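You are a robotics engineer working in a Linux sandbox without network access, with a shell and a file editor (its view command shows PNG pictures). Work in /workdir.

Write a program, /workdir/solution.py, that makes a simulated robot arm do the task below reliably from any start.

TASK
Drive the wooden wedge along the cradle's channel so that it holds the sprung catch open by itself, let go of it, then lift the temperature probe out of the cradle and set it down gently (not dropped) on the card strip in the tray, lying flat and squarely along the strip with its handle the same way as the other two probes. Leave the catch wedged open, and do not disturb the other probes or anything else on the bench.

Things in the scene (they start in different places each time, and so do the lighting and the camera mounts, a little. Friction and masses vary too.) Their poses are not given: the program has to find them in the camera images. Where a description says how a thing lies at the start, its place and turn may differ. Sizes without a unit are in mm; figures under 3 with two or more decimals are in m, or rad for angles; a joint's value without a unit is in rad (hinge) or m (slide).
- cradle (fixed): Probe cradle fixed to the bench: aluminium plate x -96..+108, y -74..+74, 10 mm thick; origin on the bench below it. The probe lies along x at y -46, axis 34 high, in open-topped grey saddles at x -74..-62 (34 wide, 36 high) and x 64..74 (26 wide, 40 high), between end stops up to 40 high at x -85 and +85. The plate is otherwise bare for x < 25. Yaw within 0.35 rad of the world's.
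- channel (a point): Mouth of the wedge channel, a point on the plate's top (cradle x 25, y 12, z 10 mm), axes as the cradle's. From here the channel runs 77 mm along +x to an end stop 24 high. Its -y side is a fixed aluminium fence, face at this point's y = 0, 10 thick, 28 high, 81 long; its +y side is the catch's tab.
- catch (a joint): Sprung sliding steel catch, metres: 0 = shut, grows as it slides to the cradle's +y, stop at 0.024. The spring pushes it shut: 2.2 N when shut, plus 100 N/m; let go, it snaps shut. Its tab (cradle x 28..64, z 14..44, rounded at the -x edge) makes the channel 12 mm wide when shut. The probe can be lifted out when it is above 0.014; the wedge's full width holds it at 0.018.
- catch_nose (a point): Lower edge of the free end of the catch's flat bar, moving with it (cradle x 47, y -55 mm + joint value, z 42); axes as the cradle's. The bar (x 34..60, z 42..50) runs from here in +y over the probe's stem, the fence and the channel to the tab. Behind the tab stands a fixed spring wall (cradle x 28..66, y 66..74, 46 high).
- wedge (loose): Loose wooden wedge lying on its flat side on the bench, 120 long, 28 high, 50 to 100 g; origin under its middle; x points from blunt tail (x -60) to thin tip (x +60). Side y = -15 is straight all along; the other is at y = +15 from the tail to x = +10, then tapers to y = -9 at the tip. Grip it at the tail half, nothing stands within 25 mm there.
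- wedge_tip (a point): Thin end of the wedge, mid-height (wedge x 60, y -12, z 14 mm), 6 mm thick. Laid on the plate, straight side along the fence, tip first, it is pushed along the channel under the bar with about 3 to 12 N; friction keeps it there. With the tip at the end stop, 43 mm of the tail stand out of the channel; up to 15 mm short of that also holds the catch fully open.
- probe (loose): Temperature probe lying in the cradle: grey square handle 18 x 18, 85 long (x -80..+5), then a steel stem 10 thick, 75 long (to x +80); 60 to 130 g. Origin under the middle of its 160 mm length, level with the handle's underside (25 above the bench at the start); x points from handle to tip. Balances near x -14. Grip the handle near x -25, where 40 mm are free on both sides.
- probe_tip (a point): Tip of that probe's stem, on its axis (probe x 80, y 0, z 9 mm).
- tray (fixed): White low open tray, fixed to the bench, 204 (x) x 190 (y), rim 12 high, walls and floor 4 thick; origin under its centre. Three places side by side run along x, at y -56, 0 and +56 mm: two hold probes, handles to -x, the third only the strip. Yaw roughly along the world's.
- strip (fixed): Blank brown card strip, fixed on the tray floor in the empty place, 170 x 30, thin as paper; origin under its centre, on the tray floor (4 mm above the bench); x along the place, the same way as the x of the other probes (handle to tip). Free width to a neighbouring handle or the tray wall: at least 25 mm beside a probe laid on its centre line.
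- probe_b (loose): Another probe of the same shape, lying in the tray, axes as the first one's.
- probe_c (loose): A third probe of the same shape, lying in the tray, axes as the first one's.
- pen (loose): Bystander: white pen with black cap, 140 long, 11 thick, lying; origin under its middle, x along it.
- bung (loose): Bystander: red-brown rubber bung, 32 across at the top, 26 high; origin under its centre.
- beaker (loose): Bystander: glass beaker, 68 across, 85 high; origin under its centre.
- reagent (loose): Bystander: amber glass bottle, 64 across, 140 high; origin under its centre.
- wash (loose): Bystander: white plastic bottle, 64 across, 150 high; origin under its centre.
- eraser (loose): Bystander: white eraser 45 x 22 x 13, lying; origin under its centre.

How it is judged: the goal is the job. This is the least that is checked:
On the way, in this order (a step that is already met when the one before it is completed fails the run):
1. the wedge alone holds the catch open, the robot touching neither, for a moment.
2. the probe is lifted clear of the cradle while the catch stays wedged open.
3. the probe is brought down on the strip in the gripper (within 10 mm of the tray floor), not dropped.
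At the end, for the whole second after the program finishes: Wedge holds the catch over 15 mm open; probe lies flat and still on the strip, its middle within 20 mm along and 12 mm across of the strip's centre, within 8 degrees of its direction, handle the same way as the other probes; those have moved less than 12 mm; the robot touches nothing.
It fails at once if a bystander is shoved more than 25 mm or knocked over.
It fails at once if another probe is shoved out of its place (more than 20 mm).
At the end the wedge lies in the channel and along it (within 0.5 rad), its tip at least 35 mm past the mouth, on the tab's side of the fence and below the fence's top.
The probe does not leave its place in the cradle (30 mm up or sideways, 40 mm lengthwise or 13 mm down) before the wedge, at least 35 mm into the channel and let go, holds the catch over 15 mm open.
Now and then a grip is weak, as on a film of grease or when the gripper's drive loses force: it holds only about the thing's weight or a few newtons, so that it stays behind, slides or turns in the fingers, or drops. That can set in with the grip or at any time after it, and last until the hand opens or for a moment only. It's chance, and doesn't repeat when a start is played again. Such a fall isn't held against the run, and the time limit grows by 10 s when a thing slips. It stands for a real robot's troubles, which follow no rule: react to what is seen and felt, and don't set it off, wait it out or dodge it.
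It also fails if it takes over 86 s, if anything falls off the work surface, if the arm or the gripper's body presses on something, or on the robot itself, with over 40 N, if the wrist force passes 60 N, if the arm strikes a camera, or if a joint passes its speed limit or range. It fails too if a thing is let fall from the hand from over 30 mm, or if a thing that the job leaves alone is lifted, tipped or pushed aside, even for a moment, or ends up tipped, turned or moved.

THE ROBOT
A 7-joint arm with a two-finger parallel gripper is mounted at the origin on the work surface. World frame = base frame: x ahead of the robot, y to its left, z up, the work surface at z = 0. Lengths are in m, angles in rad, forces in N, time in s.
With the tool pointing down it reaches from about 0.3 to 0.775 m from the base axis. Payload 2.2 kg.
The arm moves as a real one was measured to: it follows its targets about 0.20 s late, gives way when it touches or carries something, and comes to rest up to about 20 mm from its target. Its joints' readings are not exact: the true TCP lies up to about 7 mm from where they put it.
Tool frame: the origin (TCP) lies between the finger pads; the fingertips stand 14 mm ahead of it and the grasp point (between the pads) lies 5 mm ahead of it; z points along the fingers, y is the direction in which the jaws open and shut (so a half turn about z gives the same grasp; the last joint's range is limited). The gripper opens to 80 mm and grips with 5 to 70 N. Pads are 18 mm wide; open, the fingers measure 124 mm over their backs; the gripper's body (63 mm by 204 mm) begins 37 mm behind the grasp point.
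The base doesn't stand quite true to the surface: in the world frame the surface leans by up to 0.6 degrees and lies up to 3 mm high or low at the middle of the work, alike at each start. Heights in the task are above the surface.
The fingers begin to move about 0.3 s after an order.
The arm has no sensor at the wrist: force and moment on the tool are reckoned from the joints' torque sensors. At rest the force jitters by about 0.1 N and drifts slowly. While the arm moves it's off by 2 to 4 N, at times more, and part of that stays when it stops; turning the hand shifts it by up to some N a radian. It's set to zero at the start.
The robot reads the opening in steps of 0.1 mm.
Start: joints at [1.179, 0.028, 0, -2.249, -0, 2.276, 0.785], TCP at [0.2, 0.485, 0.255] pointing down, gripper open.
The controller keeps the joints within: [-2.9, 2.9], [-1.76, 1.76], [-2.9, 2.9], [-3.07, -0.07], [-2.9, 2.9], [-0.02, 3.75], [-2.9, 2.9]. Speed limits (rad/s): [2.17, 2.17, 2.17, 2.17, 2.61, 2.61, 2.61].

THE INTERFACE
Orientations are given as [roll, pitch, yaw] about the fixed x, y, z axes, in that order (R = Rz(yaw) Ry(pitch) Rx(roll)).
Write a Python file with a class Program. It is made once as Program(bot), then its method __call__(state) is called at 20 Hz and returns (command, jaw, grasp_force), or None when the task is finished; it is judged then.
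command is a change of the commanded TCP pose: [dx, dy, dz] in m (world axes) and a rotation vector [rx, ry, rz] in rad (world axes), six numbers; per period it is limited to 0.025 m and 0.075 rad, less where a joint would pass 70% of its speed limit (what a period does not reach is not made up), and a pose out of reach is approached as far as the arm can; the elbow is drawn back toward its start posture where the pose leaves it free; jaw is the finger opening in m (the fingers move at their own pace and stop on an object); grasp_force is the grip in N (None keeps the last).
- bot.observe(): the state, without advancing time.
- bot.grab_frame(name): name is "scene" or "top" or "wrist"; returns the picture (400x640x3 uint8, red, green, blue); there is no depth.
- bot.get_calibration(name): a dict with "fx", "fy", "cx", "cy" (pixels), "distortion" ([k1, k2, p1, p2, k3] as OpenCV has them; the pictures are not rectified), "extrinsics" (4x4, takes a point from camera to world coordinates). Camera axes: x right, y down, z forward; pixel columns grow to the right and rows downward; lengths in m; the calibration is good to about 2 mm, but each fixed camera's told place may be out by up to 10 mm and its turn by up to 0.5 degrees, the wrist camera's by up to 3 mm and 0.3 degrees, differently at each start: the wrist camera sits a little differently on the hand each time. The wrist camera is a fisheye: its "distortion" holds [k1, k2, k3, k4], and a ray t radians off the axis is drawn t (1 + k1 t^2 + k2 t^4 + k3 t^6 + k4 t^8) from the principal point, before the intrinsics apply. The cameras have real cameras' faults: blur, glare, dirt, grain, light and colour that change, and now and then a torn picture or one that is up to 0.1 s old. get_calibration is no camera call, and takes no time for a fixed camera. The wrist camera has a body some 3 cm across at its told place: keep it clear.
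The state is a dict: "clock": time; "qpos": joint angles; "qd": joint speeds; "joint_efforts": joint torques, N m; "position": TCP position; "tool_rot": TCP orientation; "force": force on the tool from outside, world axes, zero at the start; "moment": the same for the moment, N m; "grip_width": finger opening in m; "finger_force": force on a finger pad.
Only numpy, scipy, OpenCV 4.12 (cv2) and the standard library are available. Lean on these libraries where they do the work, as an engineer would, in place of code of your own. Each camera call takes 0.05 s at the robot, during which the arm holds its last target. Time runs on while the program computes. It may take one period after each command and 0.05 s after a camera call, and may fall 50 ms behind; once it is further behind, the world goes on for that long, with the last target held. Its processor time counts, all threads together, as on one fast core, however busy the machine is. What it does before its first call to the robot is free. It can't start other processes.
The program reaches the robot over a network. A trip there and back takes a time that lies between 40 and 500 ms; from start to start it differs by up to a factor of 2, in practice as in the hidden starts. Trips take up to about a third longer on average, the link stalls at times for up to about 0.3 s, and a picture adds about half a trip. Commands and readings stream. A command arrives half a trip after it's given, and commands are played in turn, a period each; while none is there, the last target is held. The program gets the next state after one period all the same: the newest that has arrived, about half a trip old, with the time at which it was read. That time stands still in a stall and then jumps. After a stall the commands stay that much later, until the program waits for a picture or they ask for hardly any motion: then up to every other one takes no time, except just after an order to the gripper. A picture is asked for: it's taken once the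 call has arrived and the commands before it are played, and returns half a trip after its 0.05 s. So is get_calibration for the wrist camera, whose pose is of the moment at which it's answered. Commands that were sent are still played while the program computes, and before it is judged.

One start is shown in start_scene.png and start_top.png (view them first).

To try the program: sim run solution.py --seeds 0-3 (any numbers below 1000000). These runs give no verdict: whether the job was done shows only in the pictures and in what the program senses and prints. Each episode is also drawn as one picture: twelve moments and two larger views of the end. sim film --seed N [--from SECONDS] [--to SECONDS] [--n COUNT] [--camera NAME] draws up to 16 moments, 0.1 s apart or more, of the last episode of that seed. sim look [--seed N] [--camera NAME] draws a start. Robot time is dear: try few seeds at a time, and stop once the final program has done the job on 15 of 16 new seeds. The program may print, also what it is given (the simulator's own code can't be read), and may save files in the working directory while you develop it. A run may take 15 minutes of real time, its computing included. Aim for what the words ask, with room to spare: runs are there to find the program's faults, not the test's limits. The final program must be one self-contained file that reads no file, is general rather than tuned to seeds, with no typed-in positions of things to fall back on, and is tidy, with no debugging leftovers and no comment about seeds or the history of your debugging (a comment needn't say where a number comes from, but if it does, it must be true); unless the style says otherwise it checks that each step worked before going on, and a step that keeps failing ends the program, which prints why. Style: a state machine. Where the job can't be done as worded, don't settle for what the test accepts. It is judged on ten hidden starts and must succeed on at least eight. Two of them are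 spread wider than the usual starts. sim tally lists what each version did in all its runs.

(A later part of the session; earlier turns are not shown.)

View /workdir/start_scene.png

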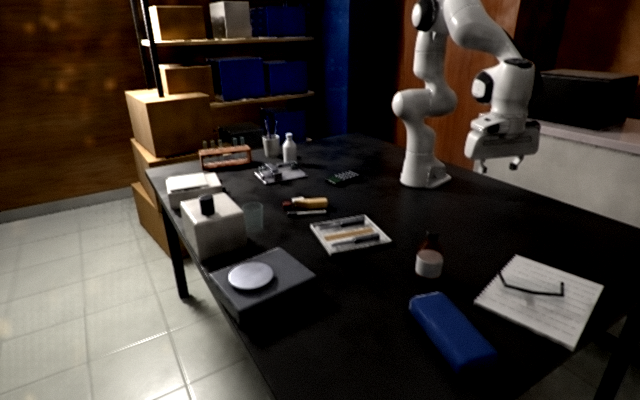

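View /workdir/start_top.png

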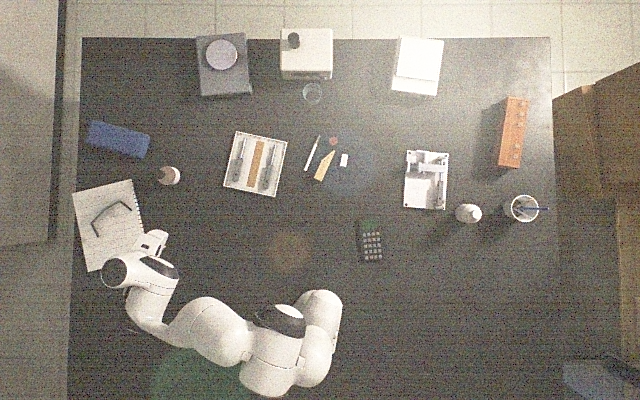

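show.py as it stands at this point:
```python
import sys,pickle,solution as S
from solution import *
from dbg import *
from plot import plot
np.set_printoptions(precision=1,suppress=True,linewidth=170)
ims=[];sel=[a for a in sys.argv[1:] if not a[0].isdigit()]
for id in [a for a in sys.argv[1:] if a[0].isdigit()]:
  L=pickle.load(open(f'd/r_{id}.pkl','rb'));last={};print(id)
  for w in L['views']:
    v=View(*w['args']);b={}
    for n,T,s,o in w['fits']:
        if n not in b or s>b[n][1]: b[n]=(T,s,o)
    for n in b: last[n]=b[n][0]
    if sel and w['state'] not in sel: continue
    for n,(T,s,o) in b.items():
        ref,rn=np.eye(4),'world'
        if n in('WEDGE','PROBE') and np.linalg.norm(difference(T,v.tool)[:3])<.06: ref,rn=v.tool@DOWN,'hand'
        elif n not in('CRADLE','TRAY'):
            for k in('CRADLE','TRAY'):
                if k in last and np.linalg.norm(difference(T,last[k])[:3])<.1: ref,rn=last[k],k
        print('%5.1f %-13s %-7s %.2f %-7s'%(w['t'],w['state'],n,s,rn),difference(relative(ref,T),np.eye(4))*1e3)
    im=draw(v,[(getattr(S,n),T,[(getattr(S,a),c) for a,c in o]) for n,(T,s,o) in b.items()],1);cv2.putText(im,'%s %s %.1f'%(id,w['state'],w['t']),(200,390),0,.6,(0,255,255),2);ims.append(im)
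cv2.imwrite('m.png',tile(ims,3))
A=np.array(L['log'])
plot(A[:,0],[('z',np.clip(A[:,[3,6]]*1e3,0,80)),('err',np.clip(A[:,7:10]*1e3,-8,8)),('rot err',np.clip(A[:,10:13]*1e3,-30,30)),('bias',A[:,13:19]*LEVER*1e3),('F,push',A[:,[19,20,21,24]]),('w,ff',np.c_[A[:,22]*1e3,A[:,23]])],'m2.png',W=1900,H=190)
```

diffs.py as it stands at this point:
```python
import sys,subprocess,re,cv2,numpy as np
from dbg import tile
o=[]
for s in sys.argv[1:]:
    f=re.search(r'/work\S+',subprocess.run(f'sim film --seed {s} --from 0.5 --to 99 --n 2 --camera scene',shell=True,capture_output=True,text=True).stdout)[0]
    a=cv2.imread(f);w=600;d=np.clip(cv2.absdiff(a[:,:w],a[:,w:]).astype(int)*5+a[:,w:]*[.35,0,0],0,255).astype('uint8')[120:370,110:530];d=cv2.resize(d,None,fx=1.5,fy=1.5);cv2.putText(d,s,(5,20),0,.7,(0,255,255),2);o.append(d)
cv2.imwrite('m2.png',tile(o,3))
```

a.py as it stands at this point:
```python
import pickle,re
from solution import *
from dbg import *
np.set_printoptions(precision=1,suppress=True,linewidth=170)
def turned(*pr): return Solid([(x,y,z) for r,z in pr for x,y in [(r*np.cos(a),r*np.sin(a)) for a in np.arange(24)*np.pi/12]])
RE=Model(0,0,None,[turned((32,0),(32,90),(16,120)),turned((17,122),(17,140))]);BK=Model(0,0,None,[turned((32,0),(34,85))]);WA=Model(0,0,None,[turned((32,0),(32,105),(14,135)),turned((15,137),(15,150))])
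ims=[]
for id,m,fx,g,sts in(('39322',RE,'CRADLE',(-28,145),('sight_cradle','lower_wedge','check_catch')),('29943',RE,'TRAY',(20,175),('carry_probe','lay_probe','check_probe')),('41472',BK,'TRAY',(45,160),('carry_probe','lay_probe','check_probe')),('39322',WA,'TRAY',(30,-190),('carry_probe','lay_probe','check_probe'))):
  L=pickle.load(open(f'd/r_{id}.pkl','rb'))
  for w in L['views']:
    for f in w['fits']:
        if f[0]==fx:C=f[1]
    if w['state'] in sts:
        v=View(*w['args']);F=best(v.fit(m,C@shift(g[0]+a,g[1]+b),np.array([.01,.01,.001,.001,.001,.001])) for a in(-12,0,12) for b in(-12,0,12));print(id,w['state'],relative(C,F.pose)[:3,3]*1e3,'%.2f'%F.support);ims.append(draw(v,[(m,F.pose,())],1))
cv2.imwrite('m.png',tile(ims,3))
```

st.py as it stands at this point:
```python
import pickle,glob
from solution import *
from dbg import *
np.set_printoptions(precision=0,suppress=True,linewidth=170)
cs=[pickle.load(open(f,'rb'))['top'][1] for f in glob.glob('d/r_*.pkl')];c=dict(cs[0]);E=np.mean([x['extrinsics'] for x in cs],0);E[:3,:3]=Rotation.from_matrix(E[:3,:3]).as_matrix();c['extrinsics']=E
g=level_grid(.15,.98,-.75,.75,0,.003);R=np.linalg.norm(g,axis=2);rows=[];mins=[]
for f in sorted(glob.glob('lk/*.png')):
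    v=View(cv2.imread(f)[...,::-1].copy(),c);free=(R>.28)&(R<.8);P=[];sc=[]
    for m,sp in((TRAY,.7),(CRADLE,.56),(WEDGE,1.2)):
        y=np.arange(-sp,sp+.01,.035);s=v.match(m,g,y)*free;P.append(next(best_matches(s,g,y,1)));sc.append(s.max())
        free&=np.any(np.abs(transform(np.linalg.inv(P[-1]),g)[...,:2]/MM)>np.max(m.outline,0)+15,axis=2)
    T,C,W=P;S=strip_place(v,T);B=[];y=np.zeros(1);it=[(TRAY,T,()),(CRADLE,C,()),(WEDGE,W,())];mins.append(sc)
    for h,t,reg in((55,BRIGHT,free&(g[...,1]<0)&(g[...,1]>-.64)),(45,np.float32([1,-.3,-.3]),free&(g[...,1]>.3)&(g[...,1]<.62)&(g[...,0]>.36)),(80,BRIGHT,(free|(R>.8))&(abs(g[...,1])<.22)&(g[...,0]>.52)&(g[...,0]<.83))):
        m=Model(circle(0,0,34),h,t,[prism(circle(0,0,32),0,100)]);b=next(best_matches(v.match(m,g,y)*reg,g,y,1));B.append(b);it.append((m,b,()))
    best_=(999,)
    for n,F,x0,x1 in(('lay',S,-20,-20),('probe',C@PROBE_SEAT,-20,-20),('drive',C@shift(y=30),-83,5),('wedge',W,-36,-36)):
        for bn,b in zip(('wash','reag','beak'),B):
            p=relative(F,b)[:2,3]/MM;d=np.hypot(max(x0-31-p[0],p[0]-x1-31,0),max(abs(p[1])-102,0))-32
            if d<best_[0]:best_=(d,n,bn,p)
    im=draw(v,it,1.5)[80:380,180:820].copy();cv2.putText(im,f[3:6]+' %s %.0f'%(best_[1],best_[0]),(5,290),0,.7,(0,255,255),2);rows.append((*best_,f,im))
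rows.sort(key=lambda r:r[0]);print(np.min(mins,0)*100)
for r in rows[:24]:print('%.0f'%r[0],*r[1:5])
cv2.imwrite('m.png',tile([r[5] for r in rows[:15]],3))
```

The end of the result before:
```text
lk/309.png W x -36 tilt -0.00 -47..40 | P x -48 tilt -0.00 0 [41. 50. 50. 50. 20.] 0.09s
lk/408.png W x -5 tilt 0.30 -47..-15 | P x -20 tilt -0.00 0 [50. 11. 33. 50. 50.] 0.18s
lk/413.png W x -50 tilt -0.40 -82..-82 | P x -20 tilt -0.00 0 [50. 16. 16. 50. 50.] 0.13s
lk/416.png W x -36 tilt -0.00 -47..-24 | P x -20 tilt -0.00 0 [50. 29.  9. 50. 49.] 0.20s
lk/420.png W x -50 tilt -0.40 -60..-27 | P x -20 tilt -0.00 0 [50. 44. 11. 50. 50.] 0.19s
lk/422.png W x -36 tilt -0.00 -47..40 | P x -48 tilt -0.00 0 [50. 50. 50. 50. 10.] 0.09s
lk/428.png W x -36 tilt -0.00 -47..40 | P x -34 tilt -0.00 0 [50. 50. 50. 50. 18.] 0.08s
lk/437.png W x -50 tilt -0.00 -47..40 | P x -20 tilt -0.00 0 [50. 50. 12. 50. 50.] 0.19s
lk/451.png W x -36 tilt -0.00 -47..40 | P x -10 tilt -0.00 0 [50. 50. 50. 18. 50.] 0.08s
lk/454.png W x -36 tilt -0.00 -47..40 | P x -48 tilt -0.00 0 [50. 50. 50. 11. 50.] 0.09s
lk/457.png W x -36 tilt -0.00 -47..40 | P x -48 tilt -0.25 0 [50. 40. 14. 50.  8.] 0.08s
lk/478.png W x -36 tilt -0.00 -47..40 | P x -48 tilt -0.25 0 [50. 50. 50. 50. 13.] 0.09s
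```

```bash
cd /workdir; rm o.txt; for s in 420 478; do sim run dev.py --seeds $s | tee -a o.txt | grep -v -e drawn -e printed; done; python3 show.py $(grep -oP 'id \K\d+' o.txt) sight_wedge pick_wedge line_up check_catch carry_probe lay_probe check_probe; python3 diffs.py 420 478
```

View /workdir/m.png

View /workdir/m2.png

```text
seed 420: ran (71.48 s, 1.21 s of it while the program computed)
  peaks (forces smoothed over 0.04 s; joint_speed as a share of its limit): {'wrist_N': 8.49, 'joint_speed': 0.58}
    id 39322 trip 0.16
    the wedge is home, within 0.4 mm
    the probe is off by 0 mm along, 2 mm across and 0.9 degrees
    done: the catch is wedged open and the probe lies on the strip
    survey@0.4 plan@3.3 sight_cradle@3.9 sight_wedge@7.0 pick_wedge@11.7 carry_wedge@17.9 lower_wedge@22.8 line_up@26.6 drive_wedge@27.9 sight_wedge@29.9 push_wedge@32.2 check_catch@44.9 pick_probe@48.3 carry_probe@54.6 lay_probe@60.3 check_probe@67.7
1 run
seed 478: ran (58.32 s, 0.98 s of it while the program computed)
  peaks (forces smoothed over 0.04 s; joint_speed as a share of its limit): {'wrist_N': 8.18, 'joint_speed': 0.4}
    id 17823 trip 0.15
    the wedge is home, within 1.2 mm
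    the probe is off by 4 mm along, 1 mm across and 0.9 degrees
    done: the catch is wedged open and the probe lies on the strip
    survey@0.3 plan@3.6 sight_cradle@4.0 sight_wedge@6.8 pick_wedge@9.8 carry_wedge@16.1 lower_wedge@18.9 line_up@24.2 drive_wedge@25.3 check_catch@31.2 pick_probe@32.9 carry_probe@39.0 lay_probe@44.9 check_probe@53.8
1 run
39322
 11.7 sight_wedge   WEDGE   1.00 world   [ 575.1  -12.7    3.1   -0.5    0.1 -324.9]
 17.9 pick_wedge    WEDGE   1.00 hand    [ 15.5  -0.3 -19.5  -0.7  -4.6  -4.4]
 27.3 line_up       WEDGE   0.91 hand    [ 14.8   0.7 -16.8  -0.1 -24.   -5.4]
 27.3 line_up       CRADLE  0.65 world   [506.  398.7   6.3  -0.6  -3.6 -78. ]
 32.2 sight_wedge   WEDGE   0.88 CRADLE  [-67.7  29.9   8.3   0.6   3.7  19.2]
 48.3 check_catch   CRADLE  0.85 world   [508.2 398.5   4.6  -0.9  -4.7 -78.1]
 48.3 check_catch   WEDGE   0.87 CRADLE  [40.4 28.7  8.2  0.6  4.7 12.9]
 60.3 carry_probe   TRAY    1.00 world   [ 462.2 -361.     7.2    3.3    1.4  -22.2]
 60.3 carry_probe   STRIP   0.98 TRAY    [-0.9  0.8  2.8  0.  -0.   0.8]
 62.4 lay_probe     STRIP   1.00 TRAY    [-1.   3.5  1.8 -3.3 -1.4  2.2]
 70.1 check_probe   TRAY    0.97 world   [ 461.8 -359.5    5.9    2.7    1.5  -18.8]
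 70.1 check_probe   PROBE   0.59 TRAY    [-0.5 -1.8  5.1  0.2  0.1 15.7]
17823
  9.8 sight_wedge   WEDGE   1.00 world   [563.5  16.2   1.7   0.    0.  418.8]
 16.1 pick_wedge    WEDGE   1.00 hand    [ 33.6  -0.1 -20.3  -0.7  14.5  28.5]
 24.7 line_up       WEDGE   0.99 hand    [ 33.7   0.8 -21.4  -0.    0.   24.2]
 24.7 line_up       CRADLE  0.77 world   [ 514.7 -261.5    3.    -2.4   -2.  -204.1]
 32.9 check_catch   CRADLE  0.86 world   [ 513.9 -262.4   -0.8   -3.    -2.4 -208.6]
 32.9 check_catch   WEDGE   0.96 CRADLE  [41.2 28.6  9.1  2.7  2.7  8.4]
 44.9 carry_probe   TRAY    1.00 world   [513.8 376.3   3.3  -1.2  -4.  229.1]
 44.9 carry_probe   STRIP   0.99 TRAY    [ 0.3 56.   3.9 -0.  -0.   3.3]
 48.5 lay_probe     STRIP   0.99 TRAY    [-1.9 56.8  3.   1.7  3.9  8.8]
 56.9 check_probe   TRAY    1.00 world   [514.2 372.3   3.3  -1.7  -5.  225.5]
 56.9 check_probe   PROBE   0.74 TRAY    [ 3.6 56.9  5.9  0.1 -0.  16.3]
```

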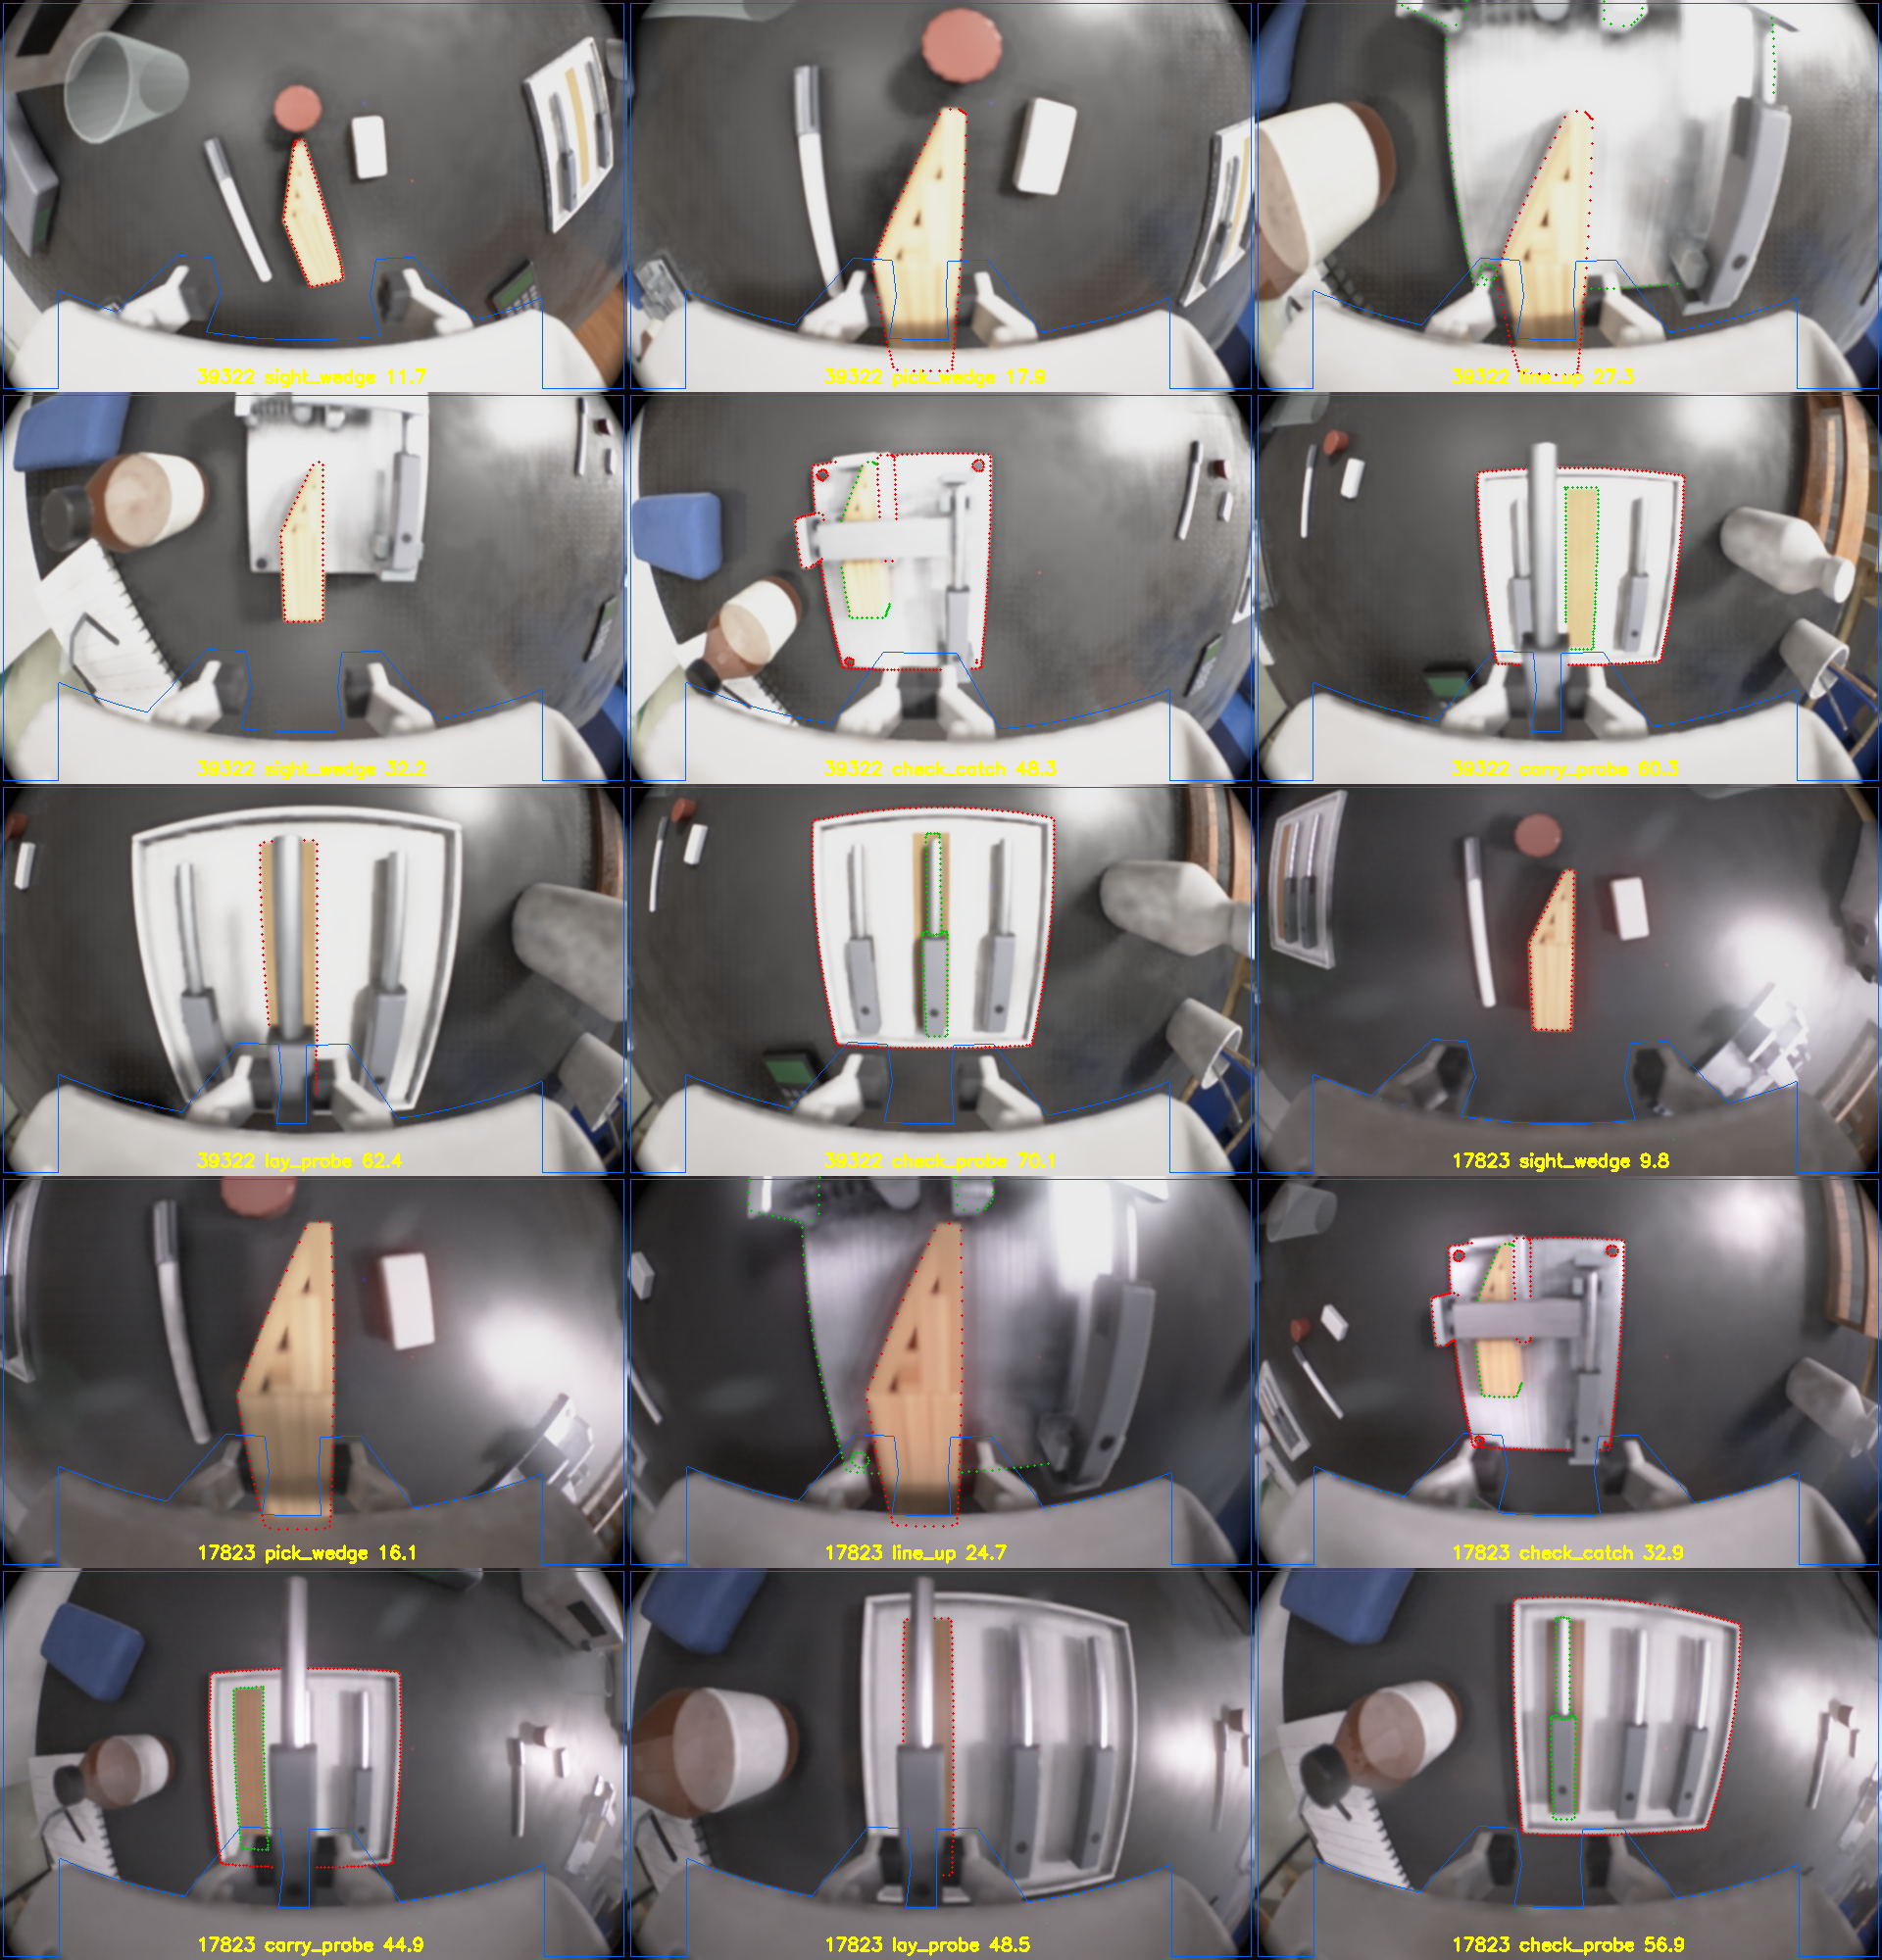

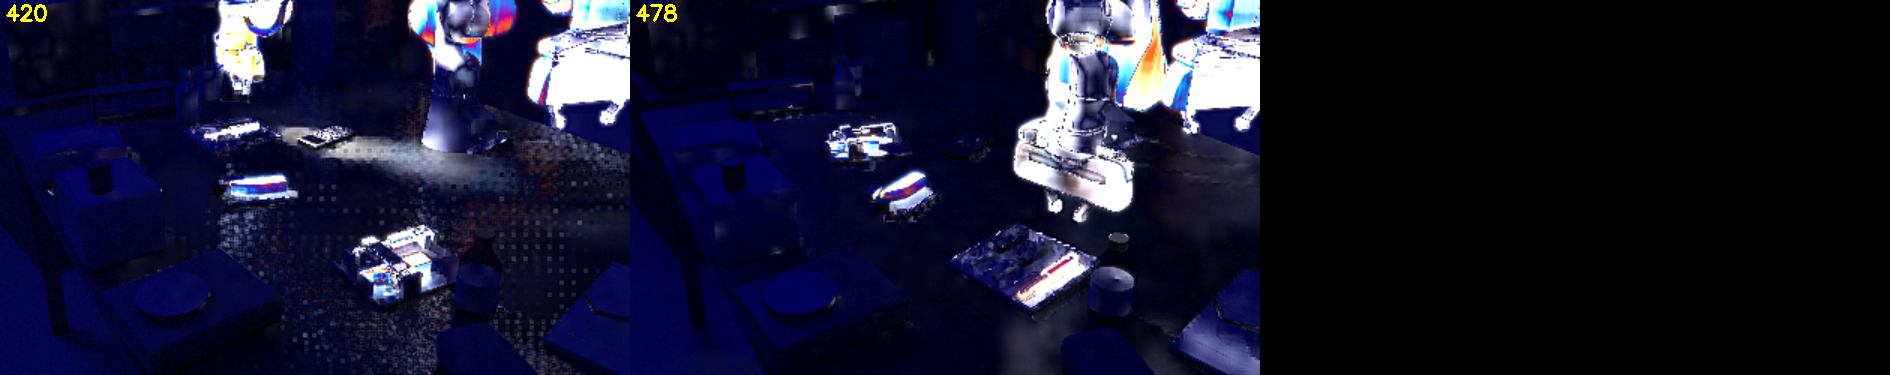

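```bash
cd /workdir; cat > a.py <<'E'
exec(open('st.py').read().split("for f in sorted(glob.glob('lk")[0])
np.set_printoptions(precision=2)
g=level_grid(.15,.92,-.7,.7,0,.004);R=np.linalg.norm(g,axis=2)
for f in sorted(glob.glob('d/r_*.pkl')):
    L=pickle.load(open(f,'rb'));top=View(*L['top']);v=View(*L['views'][0]['args']);first={}
    for w in L['views'][:3]:
        for x in sorted(w['fits'],key=lambda x:x[2]):first[x[0]]=x[1]
    free=(R>.28)&(R<.8)&outside(TRAY,first['TRAY'],g,10)&outside(CRADLE,first['CRADLE'],g,10);y=np.arange(-np.pi,np.pi,.07);o=f[4:9]
    for t in(BROWN,BROWN+BRIGHT*.5):
        m=WEDGE._replace(tint=t);s=(v.match(m,g,y)+[cv2.dilate(x,np.ones((11,11))) for x in top.match(m,g,y)])*free;P=next(best_matches(s,g,y,1));far=np.linalg.norm(g-first['WEDGE'][:3,3],axis=2)>.04
        d=difference(P,first['WEDGE']);o+=' | %.2f %.2f %2.0fmm %5.2f'%(s.max(),(s*far).max(),np.linalg.norm(d[:2])*1e3,d[5])
    print(o)
E
python3 a.py
```

```text
03835 | 1.40 1.00  5mm  0.03 | 1.67 1.17  5mm  0.03
05806 | 1.20 1.00  3mm  0.05 | 1.61 1.20  2mm -0.02
06344 | 1.04 1.01  4mm  0.01 | 1.60 1.20  4mm  0.01
13090 | 1.49 1.12  1mm -0.00 | 1.69 1.26  1mm -0.00
17823 | 1.50 1.10  3mm  0.01 | 1.71 1.24  3mm  0.01
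29505 | 1.55 1.15  2mm -0.01 | 1.72 1.23  2mm -0.01
29943 | 1.34 1.14  7mm  0.05 | 1.64 1.25  2mm -0.02
39322 | 1.12 1.12 49mm  2.85 | 1.63 1.24  1mm  0.05
40891 | 1.50 1.20  1mm -0.03 | 1.69 1.27  3mm  0.04
41472 | 1.22 1.01  8mm -0.01 | 1.48 1.19  1mm -0.01
46647 | 1.45 1.13  2mm  0.00 | 1.65 1.24  2mm  0.00
58563 | 1.46 1.10  3mm  0.03 | 1.65 1.10  3mm -0.04
69328 | 1.48 1.09  4mm  0.02 | 1.64 1.18  4mm  0.02
70043 | 1.30 0.97  3mm -0.00 | 1.67 1.22  3mm -0.00
74861 | 1.50 1.14  5mm  0.00 | 1.73 1.23  5mm  0.00
78077 | 1.56 1.15  1mm  0.01 | 1.73 1.23  1mm  0.01
78641 | 1.33 1.20  3mm  0.09 | 1.65 1.21  7mm  0.02
80511 | 1.54 1.14  1mm -0.03 | 1.70 1.26  5mm  0.04
90199 | 1.16 0.86  5mm  0.07 | 1.59 1.06  1mm  0.07
97063 | 0.88 0.88 50mm  2.97 | 1.38 1.05  6mm -0.04
99562 | 1.26 1.07 11mm -0.01 | 1.64 1.20  3mm  0.06
```

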